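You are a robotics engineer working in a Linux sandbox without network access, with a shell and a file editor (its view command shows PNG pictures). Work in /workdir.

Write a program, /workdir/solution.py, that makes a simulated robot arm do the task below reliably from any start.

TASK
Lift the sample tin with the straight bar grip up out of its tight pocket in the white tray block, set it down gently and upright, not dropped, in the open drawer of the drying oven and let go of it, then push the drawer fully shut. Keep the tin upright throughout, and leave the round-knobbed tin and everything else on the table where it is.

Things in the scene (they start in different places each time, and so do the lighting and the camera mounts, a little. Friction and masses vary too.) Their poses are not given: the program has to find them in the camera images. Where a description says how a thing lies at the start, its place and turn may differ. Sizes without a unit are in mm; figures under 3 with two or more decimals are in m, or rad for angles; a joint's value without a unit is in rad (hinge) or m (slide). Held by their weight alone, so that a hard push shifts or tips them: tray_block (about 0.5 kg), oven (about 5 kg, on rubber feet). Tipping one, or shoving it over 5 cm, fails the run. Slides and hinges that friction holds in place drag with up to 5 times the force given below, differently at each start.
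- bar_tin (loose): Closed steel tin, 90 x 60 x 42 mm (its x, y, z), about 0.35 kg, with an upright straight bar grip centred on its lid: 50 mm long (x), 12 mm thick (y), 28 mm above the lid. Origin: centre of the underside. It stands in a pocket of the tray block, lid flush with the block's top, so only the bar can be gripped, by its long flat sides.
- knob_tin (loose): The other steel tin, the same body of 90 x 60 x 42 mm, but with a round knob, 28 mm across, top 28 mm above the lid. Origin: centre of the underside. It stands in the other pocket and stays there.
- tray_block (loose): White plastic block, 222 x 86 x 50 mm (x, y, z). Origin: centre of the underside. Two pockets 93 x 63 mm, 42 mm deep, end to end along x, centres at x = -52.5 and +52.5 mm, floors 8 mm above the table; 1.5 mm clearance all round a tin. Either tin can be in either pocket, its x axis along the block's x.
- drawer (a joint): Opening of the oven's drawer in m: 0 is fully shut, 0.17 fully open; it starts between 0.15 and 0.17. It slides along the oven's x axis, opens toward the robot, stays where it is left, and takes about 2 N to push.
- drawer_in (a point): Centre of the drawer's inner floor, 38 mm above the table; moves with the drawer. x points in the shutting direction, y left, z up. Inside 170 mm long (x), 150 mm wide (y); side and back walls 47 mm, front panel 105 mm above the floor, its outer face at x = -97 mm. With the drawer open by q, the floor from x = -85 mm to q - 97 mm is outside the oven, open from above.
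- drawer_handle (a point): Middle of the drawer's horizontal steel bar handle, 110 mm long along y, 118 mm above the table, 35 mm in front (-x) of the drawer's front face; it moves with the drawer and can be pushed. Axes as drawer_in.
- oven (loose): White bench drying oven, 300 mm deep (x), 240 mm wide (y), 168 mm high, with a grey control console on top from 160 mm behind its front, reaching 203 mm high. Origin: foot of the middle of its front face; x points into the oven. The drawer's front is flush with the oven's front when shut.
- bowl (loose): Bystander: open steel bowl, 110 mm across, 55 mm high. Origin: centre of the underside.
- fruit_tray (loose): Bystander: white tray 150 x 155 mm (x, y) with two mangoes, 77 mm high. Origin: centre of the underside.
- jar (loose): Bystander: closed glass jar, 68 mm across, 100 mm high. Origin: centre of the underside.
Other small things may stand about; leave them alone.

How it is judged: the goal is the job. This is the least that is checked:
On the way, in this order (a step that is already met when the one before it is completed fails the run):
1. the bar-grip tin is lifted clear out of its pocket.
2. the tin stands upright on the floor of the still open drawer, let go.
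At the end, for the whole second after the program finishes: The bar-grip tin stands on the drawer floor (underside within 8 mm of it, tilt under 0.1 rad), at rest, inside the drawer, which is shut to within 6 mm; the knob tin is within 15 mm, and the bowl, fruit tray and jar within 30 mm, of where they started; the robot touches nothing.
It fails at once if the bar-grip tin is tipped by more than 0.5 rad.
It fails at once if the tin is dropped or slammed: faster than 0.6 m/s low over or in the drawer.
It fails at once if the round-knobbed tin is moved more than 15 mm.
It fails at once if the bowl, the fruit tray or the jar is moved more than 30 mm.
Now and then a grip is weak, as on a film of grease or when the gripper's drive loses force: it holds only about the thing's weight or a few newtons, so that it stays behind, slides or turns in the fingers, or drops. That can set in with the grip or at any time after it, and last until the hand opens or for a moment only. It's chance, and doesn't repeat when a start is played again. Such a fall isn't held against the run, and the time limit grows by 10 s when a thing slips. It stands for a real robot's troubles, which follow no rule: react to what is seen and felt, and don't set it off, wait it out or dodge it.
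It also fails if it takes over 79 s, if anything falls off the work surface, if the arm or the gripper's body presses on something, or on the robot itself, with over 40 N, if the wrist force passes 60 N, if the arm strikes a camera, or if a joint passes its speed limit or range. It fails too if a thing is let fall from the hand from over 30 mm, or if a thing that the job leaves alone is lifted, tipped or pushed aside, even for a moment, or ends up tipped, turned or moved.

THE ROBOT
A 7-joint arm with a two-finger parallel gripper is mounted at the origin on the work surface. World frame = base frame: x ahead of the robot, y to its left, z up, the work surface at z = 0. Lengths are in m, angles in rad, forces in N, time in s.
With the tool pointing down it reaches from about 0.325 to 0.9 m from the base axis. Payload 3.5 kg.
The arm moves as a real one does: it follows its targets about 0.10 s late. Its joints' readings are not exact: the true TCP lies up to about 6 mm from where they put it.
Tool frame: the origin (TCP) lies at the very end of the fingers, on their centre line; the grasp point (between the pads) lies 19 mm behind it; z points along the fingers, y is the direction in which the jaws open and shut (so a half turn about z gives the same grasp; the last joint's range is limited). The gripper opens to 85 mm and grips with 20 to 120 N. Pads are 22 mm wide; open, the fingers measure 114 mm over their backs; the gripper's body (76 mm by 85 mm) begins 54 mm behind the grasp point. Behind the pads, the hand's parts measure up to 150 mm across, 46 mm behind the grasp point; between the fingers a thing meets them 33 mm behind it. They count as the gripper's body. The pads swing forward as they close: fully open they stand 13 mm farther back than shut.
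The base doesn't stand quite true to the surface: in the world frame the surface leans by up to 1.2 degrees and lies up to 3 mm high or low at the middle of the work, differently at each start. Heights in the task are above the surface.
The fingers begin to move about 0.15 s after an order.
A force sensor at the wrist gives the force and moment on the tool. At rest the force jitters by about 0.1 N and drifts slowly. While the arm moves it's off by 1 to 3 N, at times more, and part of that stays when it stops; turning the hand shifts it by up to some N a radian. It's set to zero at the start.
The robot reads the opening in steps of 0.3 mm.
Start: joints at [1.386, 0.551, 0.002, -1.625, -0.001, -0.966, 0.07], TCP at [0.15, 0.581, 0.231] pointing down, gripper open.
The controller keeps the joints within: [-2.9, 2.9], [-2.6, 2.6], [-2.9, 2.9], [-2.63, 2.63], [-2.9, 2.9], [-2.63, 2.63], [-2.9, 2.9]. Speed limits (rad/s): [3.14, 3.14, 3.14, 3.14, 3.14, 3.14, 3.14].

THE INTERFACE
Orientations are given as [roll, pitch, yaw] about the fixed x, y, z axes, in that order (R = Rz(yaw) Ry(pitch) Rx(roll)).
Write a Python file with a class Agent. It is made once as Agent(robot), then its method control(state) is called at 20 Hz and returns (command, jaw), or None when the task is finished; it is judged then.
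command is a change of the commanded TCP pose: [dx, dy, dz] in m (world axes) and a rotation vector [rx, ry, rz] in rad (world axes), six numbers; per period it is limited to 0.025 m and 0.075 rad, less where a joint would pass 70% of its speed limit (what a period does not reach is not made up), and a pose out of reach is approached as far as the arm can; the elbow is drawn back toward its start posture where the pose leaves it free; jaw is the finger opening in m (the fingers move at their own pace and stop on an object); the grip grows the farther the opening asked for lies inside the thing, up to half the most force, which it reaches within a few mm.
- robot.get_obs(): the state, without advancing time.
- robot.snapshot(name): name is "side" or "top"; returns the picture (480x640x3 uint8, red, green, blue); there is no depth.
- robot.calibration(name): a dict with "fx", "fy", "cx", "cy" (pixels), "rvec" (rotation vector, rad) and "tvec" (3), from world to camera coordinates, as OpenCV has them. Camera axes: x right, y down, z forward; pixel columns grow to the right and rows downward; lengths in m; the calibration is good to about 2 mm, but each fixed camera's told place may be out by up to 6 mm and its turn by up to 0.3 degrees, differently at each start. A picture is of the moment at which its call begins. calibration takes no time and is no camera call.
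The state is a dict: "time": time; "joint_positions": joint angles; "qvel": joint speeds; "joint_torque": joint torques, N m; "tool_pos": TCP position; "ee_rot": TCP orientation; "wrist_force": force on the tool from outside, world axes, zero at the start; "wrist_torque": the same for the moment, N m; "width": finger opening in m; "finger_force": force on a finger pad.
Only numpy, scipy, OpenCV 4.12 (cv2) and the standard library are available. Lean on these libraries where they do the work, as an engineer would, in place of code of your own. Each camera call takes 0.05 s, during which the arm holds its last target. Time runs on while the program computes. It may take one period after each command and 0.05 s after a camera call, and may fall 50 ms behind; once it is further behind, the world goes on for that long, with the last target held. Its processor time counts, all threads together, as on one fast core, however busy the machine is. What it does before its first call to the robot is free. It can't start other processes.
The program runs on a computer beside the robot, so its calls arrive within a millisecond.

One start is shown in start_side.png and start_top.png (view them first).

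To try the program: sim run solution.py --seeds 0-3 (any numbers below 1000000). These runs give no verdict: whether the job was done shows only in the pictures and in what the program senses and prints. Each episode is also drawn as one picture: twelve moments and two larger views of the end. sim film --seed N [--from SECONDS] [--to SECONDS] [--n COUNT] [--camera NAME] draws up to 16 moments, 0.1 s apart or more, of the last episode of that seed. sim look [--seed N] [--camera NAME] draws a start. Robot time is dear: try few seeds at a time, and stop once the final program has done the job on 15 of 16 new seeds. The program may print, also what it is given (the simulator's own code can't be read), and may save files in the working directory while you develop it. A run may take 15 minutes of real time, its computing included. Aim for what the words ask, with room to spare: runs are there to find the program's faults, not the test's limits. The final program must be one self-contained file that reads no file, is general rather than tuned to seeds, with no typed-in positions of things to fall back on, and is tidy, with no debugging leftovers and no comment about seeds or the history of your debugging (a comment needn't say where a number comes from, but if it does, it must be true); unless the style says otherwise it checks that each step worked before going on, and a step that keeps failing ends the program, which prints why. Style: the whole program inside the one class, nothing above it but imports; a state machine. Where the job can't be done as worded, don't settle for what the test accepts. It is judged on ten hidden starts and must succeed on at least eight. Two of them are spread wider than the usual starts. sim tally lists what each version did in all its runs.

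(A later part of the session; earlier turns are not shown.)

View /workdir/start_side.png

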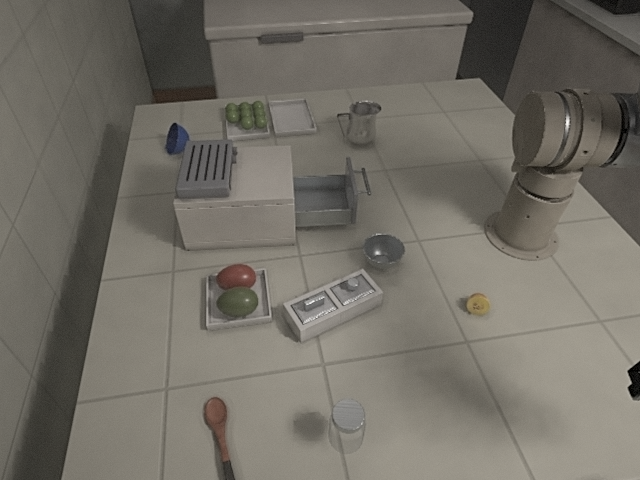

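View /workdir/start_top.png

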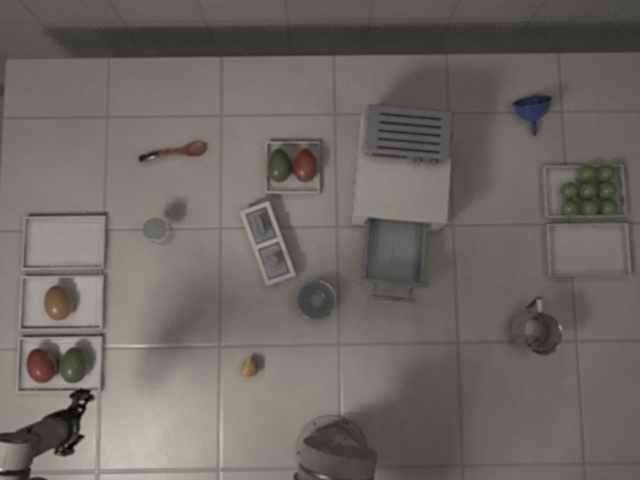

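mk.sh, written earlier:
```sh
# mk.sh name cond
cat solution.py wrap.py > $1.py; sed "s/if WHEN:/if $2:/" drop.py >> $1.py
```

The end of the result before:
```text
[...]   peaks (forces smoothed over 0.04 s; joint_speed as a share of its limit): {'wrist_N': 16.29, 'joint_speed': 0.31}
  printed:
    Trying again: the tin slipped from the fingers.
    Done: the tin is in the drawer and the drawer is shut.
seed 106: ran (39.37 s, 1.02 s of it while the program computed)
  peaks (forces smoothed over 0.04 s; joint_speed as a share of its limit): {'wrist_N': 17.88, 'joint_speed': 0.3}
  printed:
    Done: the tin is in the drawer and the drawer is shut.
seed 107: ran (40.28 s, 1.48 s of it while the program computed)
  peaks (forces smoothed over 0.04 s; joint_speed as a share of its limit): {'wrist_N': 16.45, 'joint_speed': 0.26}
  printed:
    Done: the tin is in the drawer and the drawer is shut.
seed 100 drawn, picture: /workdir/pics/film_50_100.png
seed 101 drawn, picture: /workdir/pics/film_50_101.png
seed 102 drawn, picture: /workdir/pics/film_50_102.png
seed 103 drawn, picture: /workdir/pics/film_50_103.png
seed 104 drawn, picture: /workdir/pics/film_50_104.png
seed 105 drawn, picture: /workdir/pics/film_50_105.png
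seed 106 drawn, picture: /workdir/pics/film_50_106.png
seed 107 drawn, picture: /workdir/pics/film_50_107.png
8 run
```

```bash
cd /workdir; sim run solution.py --seeds 108-115 > f2; grep -v drawn f2; cat > mont.py <<'E'
import cv2,numpy as np,glob,sys
rows=[]
for s in range(int(sys.argv[1]),int(sys.argv[2])+1):
    im=cv2.imread(glob.glob('pics/film_*_%d.png'%s)[0]);T=lambda k:im[(k//4)*225:(k//4+1)*225,(k%4)*300:(k%4+1)*300]
    ks=(0,5,7,8,11) if s not in(101,105) else (0,5,8,9,11)
    r=np.hstack([cv2.resize(T(k)[45:200,50:240],None,fx=1.7,fy=1.7,interpolation=cv2.INTER_CUBIC) for k in ks]);r=cv2.convertScaleAbs(r,alpha=1.4)
    cv2.putText(r,str(s),(3,18),0,.6,(0,255,255),2);rows.append(r)
cv2.imwrite(sys.argv[3],np.vstack(rows))
E
python3 mont.py 100 105 pics/m1.png; python3 mont.py 106 110 pics/m2.png; python3 mont.py 111 115 pics/m3.png; sim film --seed 105 --from 12 --to 34 --n 16
```

View /workdir/pics/m1.png

View /workdir/pics/m2.png

View /workdir/pics/m3.png

```text
seed 108: ran (37.29 s, 0.79 s of it while the program computed)
  peaks (forces smoothed over 0.04 s; joint_speed as a share of its limit): {'wrist_N': 20.49, 'joint_speed': 0.29}
  printed:
    Done: the tin is in the drawer and the drawer is shut.
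seed 109: ran (38.1 s, 0.95 s of it while the program computed)
  peaks (forces smoothed over 0.04 s; joint_speed as a share of its limit): {'wrist_N': 19.52, 'joint_speed': 0.31}
  printed:
    Done: the tin is in the drawer and the drawer is shut.
seed 110: ran (38.92 s, 1.02 s of it while the program computed)
  peaks (forces smoothed over 0.04 s; joint_speed as a share of its limit): {'wrist_N': 17.78, 'joint_speed': 0.31}
  printed:
    Done: the tin is in the drawer and the drawer is shut.
seed 111: ran (39.69 s, 1.04 s of it while the program computed)
  peaks (forces smoothed over 0.04 s; joint_speed as a share of its limit): {'wrist_N': 17.11, 'joint_speed': 0.27}
  printed:
    Done: the tin is in the drawer and the drawer is shut.
seed 112: ran (38.68 s, 1.23 s of it while the program computed)
  peaks (forces smoothed over 0.04 s; joint_speed as a share of its limit): {'wrist_N': 23.15, 'joint_speed': 0.32}
  printed:
    Done: the tin is in the drawer and the drawer is shut.
seed 113: ran (40.63 s, 1.53 s of it while the program computed)
  peaks (forces smoothed over 0.04 s; joint_speed as a share of its limit): {'wrist_N': 15.44, 'joint_speed': 0.23}
  printed:
    Done: the tin is in the drawer and the drawer is shut.
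seed 114: ran (39.8 s, 1.55 s of it while the program computed)
  peaks (forces smoothed over 0.04 s; joint_speed as a share of its limit): {'wrist_N': 18.44, 'joint_speed': 0.27}
  printed:
    Done: the tin is in the drawer and the drawer is shut.
seed 115: ran (40.27 s, 1.07 s of it while the program computed)
  peaks (forces smoothed over 0.04 s; joint_speed as a share of its limit): {'wrist_N': 19.86, 'joint_speed': 0.3}
  printed:
    Done: the tin is in the drawer and the drawer is shut.
8 run
picture: /workdir/pics/part_0_105.png
```

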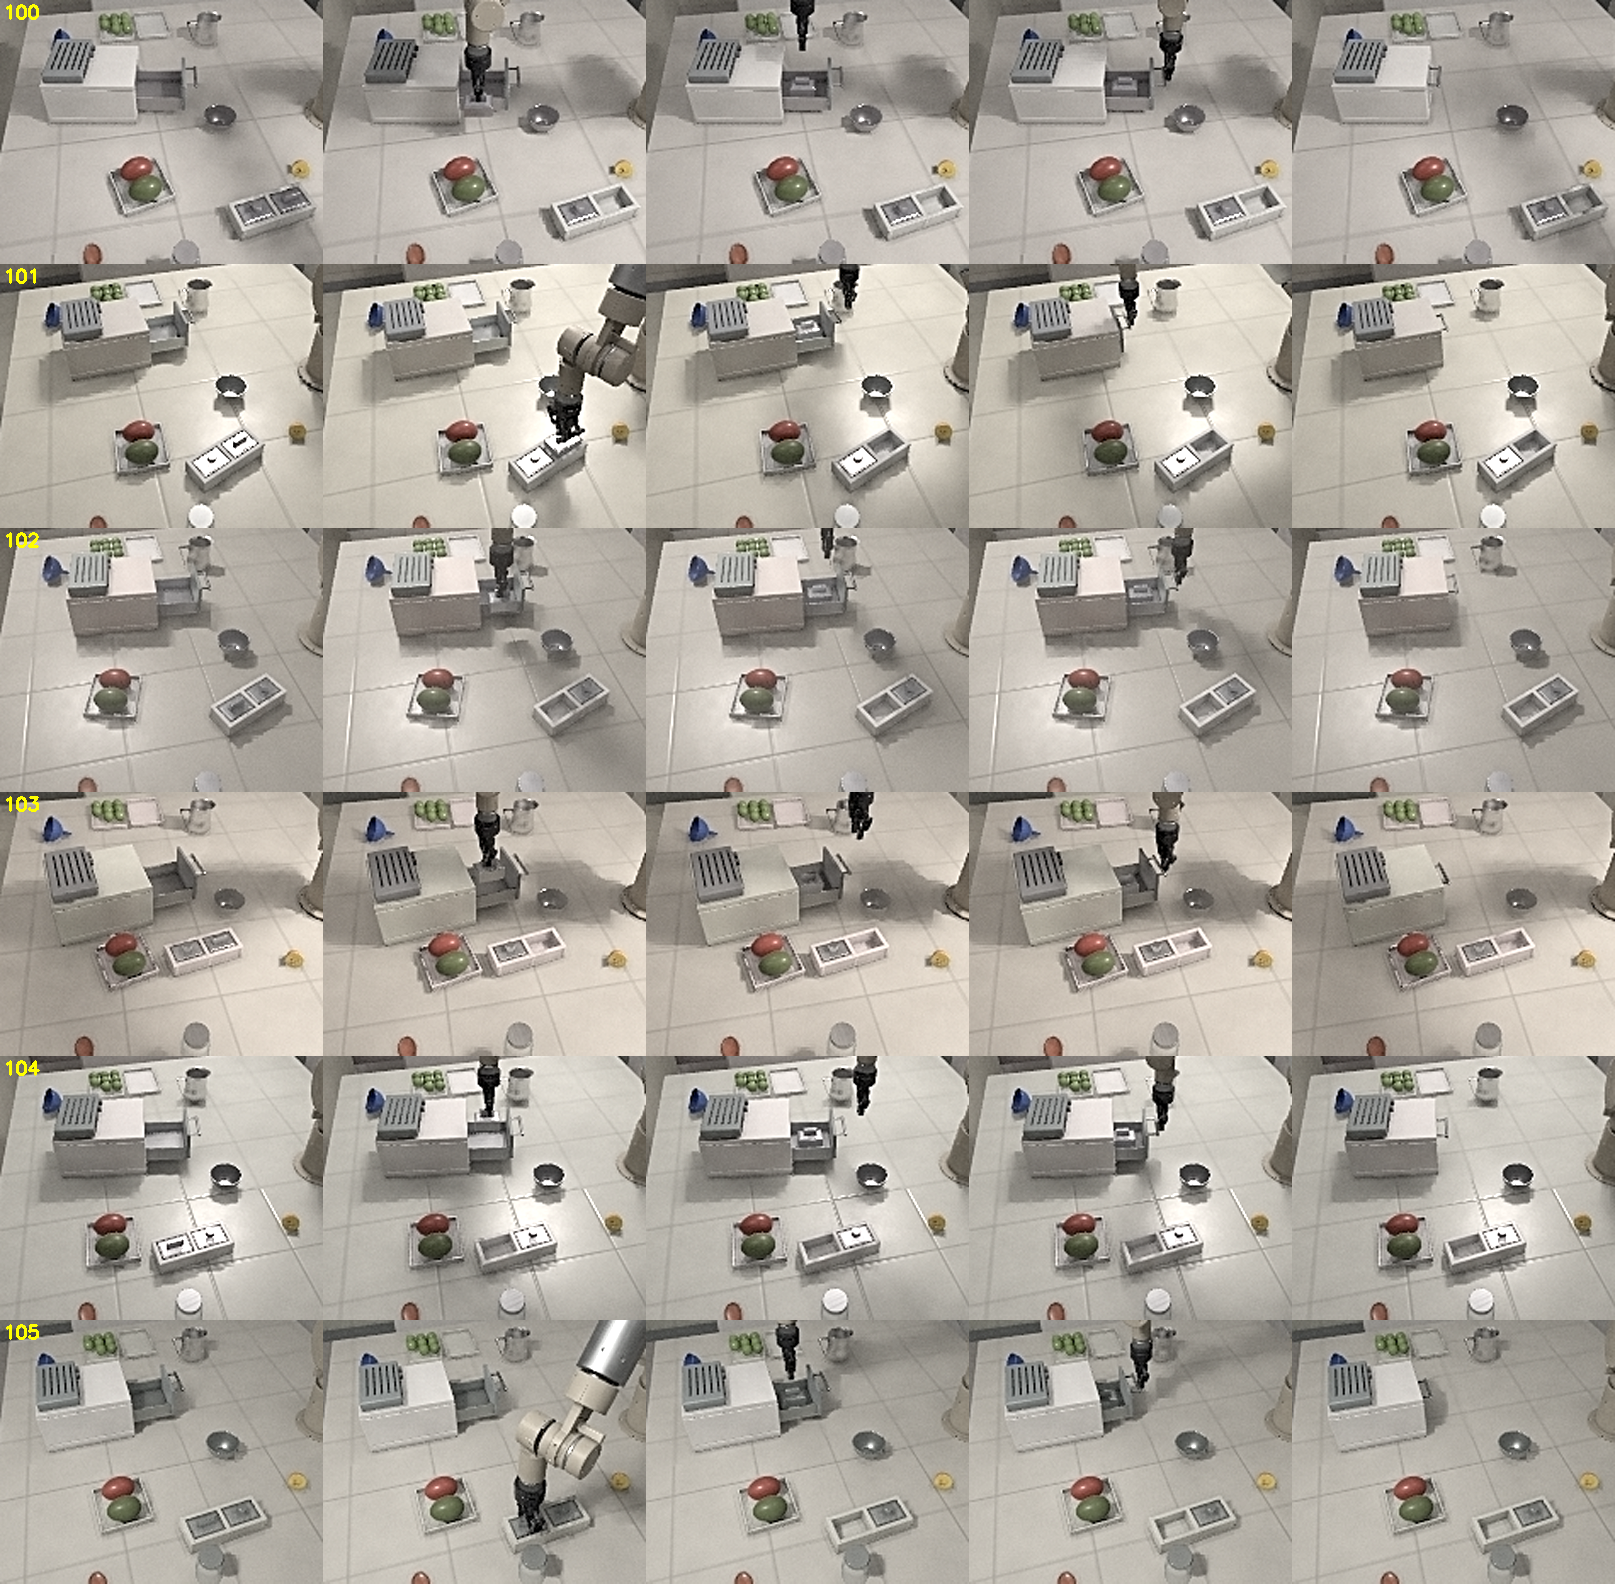

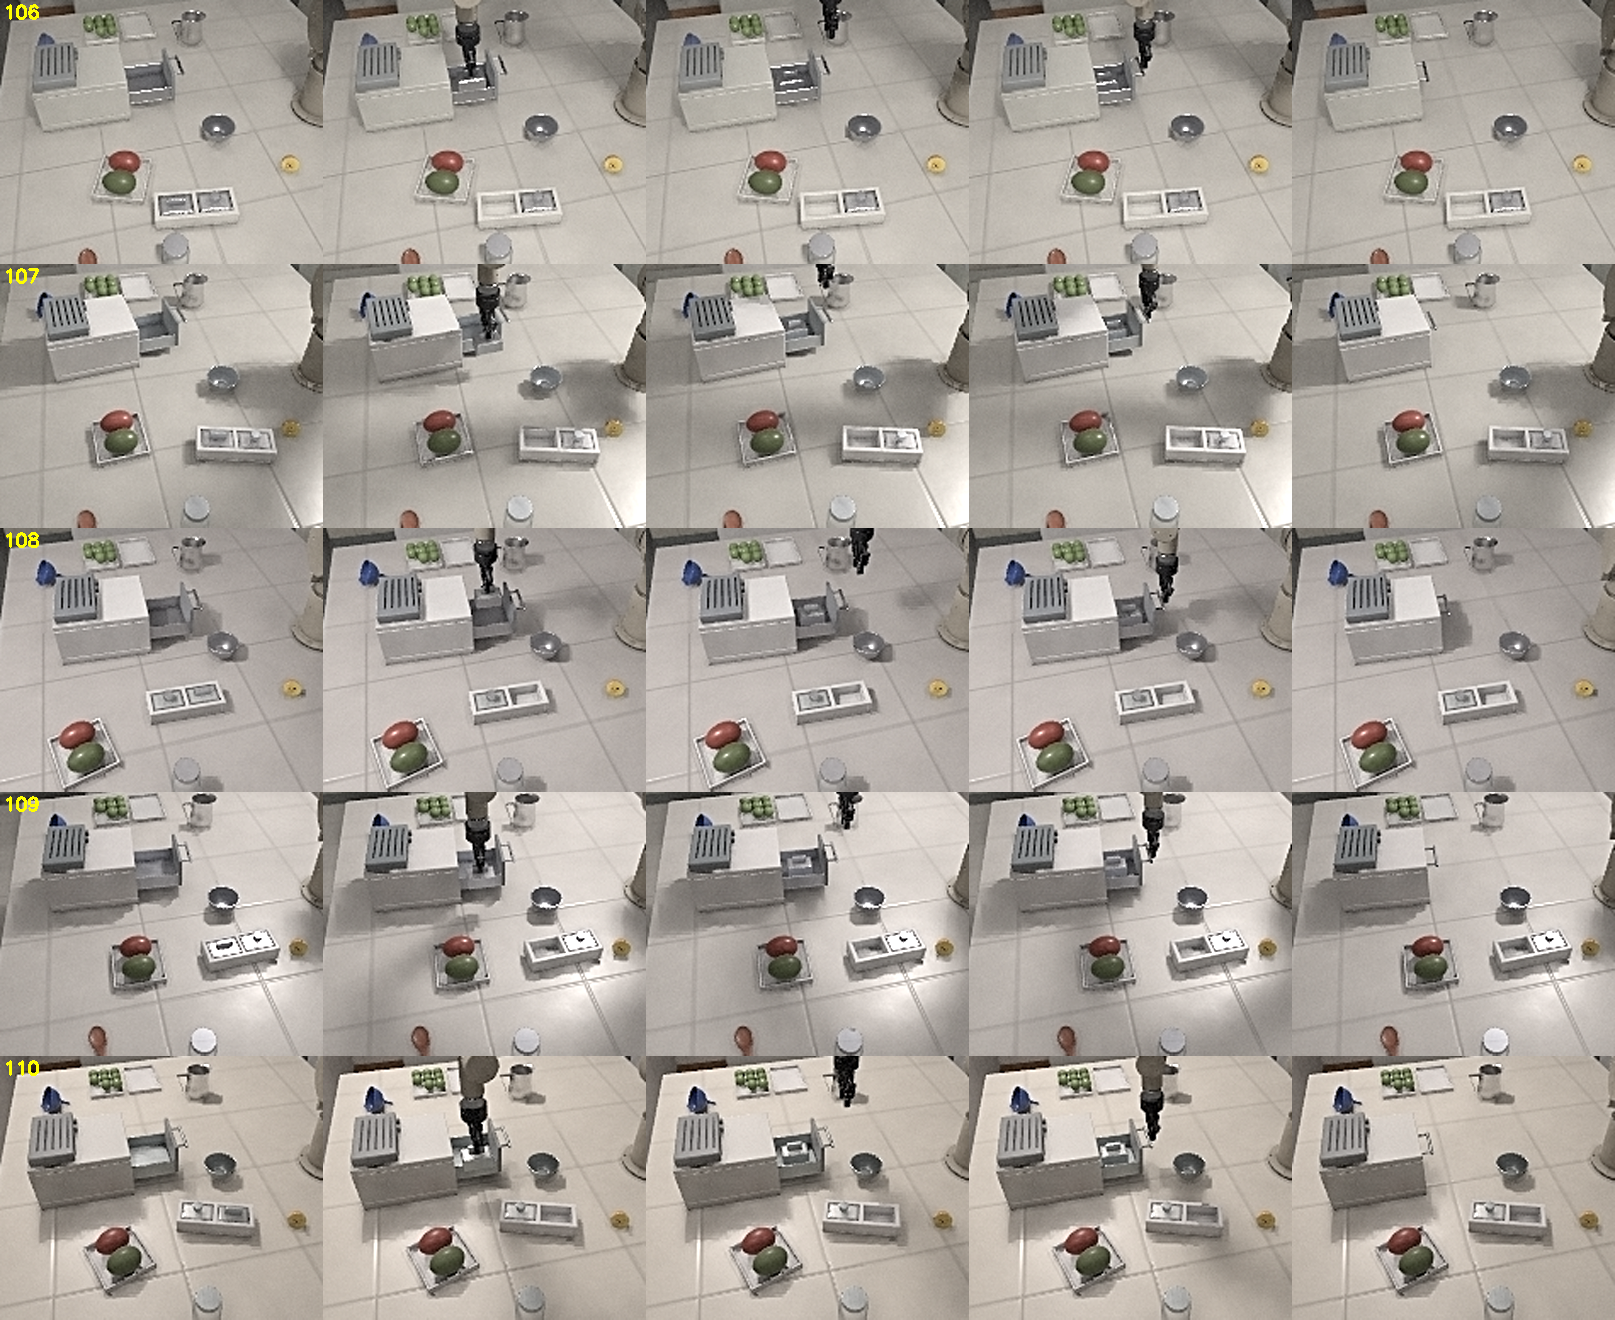

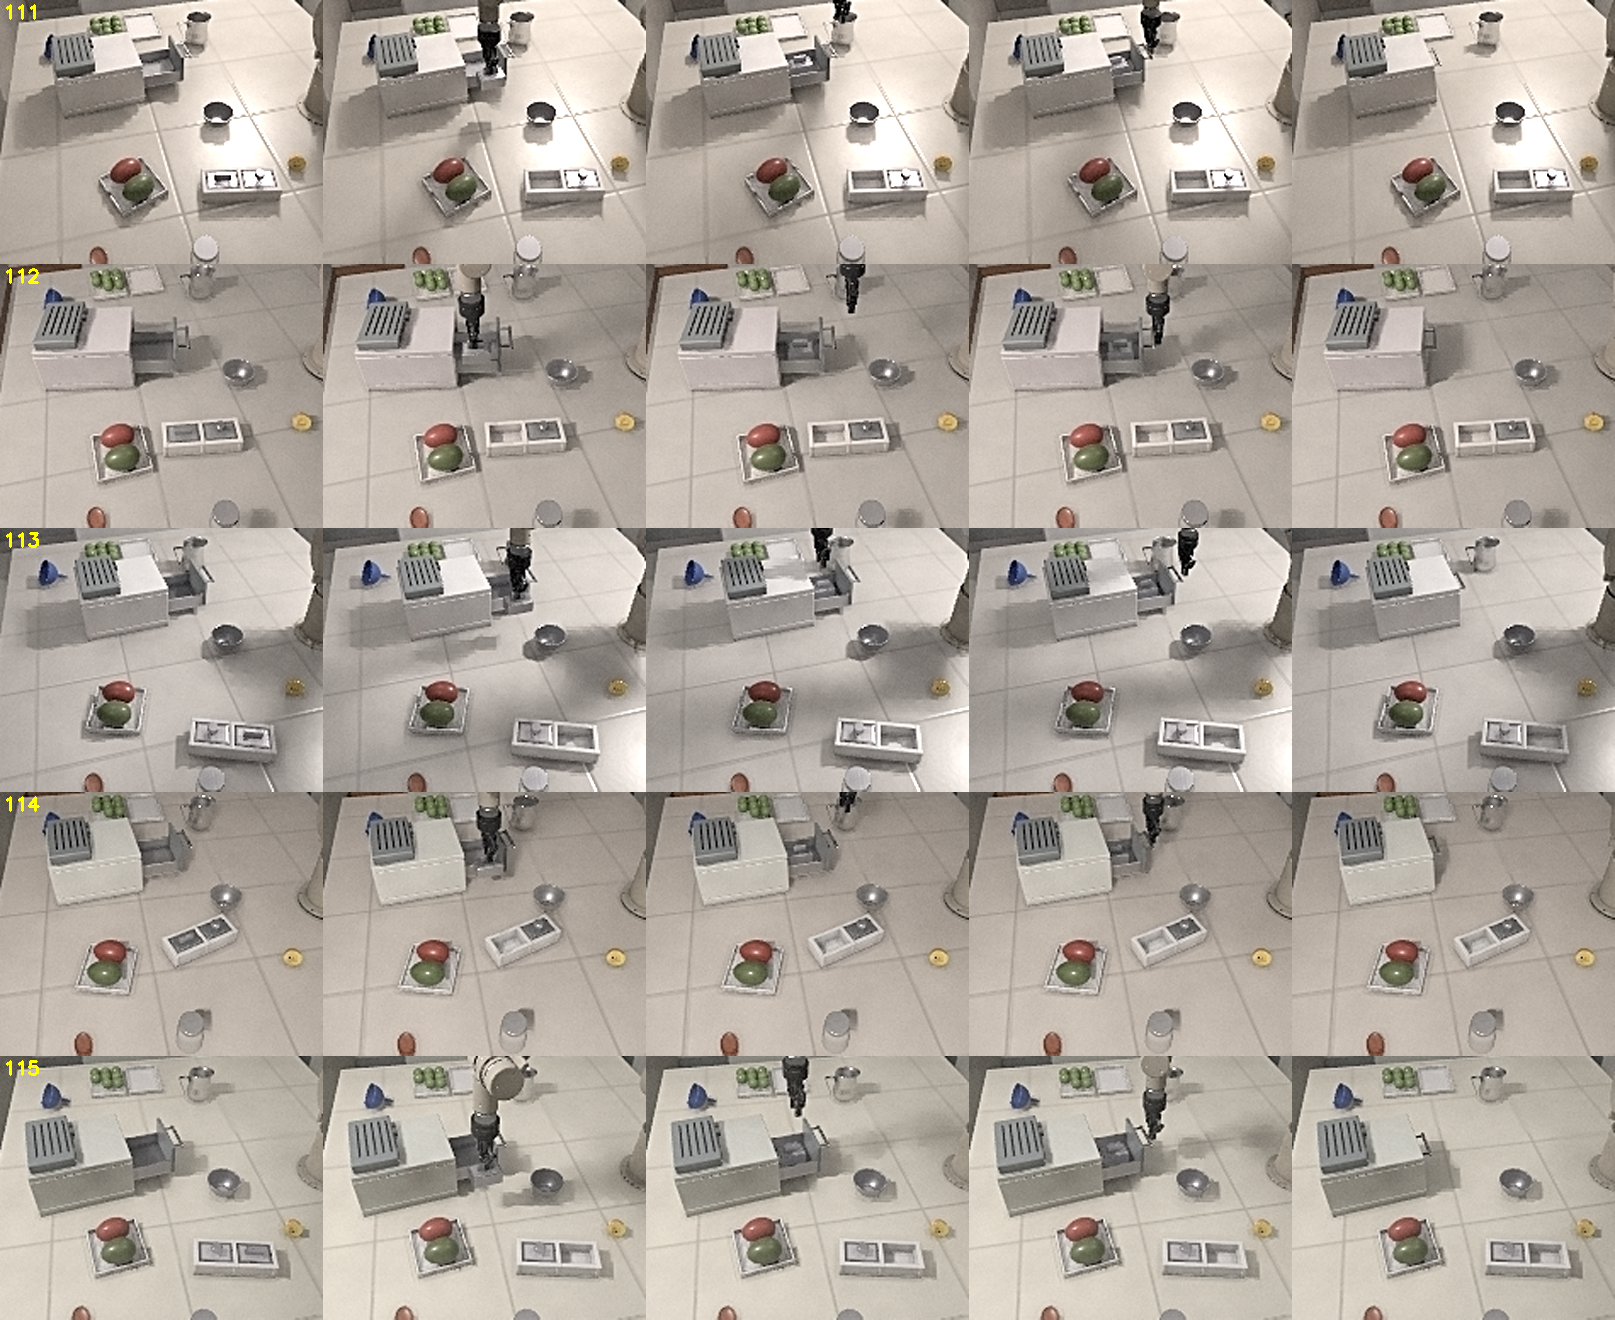

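View /workdir/pics/part_0_105.png

```bash
cd /workdir; sim tally | cut -c1-200; mkdir -p scratch; mv d?.py dev.py drop.py wrap.py probe.py per*.py lib.py v.py tt.py st.py show.py crop.py mont.py mk.sh o? f? data logs scratch/; rm -rf __pycache__; ls
```

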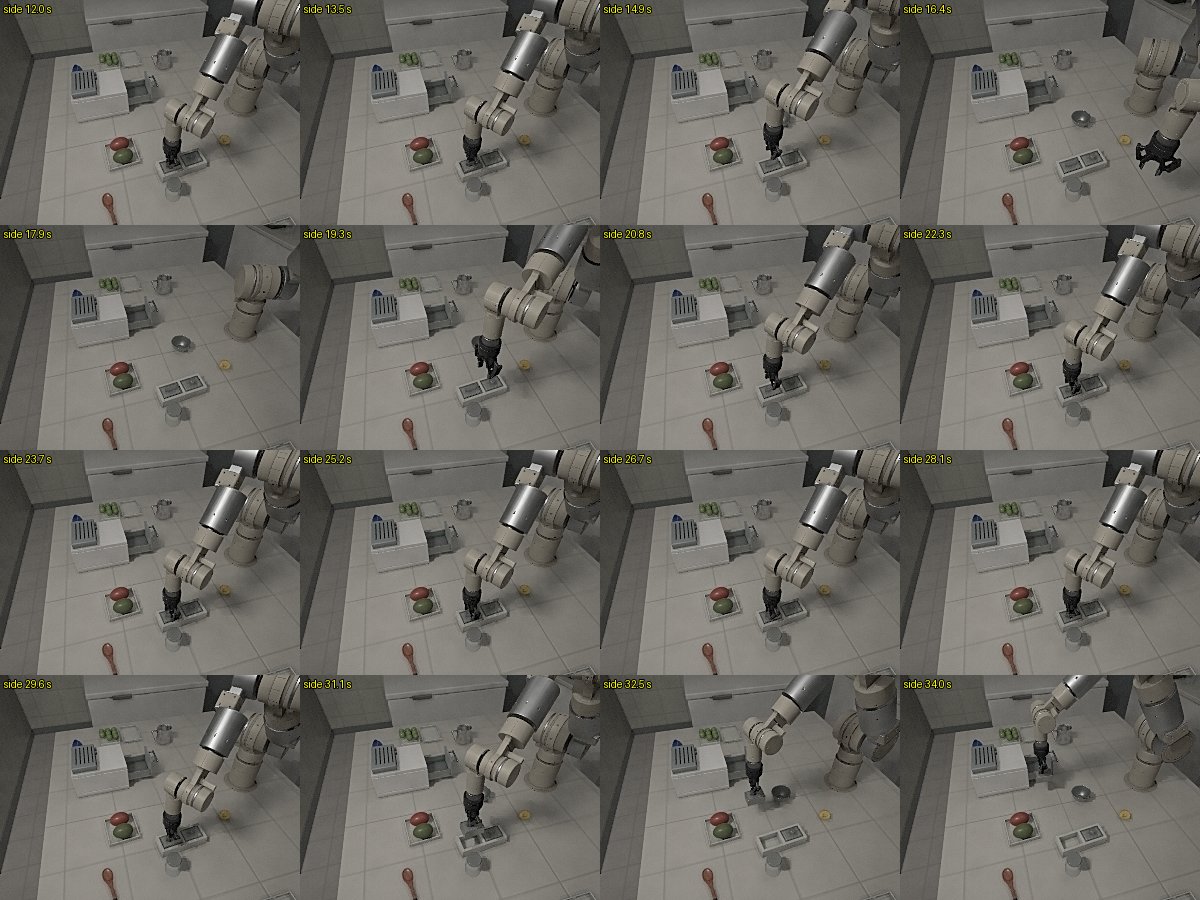

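```text
versions 1-8: 24 runs
version 9, d3.py: 1 runs, on seeds 7; peak wrist force 13 N, highest fall 0 mm, largest shift of a thing to be left alone 0 mm
version 10, d4.py: 1 runs, on seeds 9; peak wrist force 9 N, highest fall 0 mm, largest shift of a thing to be left alone 0 mm
version 11, d2.py: 1 runs, on seeds 5; peak wrist force 11 N, highest fall 84 mm, largest shift of a thing to be left alone 0 mm
version 12, d3.py: 1 runs, on seeds 7; peak wrist force 20 N, highest fall 65 mm, largest shift of a thing to be left alone 0 mm
version 13, d4.py: 1 runs, on seeds 9; peak wrist force 18 N, highest fall 85 mm, largest shift of a thing to be left alone 0 mm
version 14, d1.py: 1 runs, on seeds 2; peak wrist force 18 N, highest fall 40 mm, largest shift of a thing to be left alone 1 mm
version 15, dev.py: 8 runs, on seeds 20-27; peak wrist force 21 N, highest fall 0 mm, largest shift of a thing to be left alone 1 mm
version 16, d2.py: 1 runs, on seeds 11; peak wrist force 19 N, highest fall 0 mm, largest shift of a thing to be left alone 0 mm
version 17, d4.py: 1 runs, on seeds 13; peak wrist force 20 N, highest fall 0 mm, largest shift of a thing to be left alone 9 mm
version 18, d3.py: 1 runs, on seeds 12; peak wrist force 20 N, highest fall 48 mm, largest shift of a thing to be left alone 1 mm
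version 19, d1.py: 1 runs, on seeds 10; peak wrist force 22 N, highest fall 9 mm, largest shift of a thing to be left alone 1 mm
version 20, solution.py as it stands: 16 runs, on seeds 100-115; peak wrist force 23 N, highest fall 1 mm, largest shift of a thing to be left alone 0 mm
pics
scratch
solution.py
start_side.png
start_top.png
```

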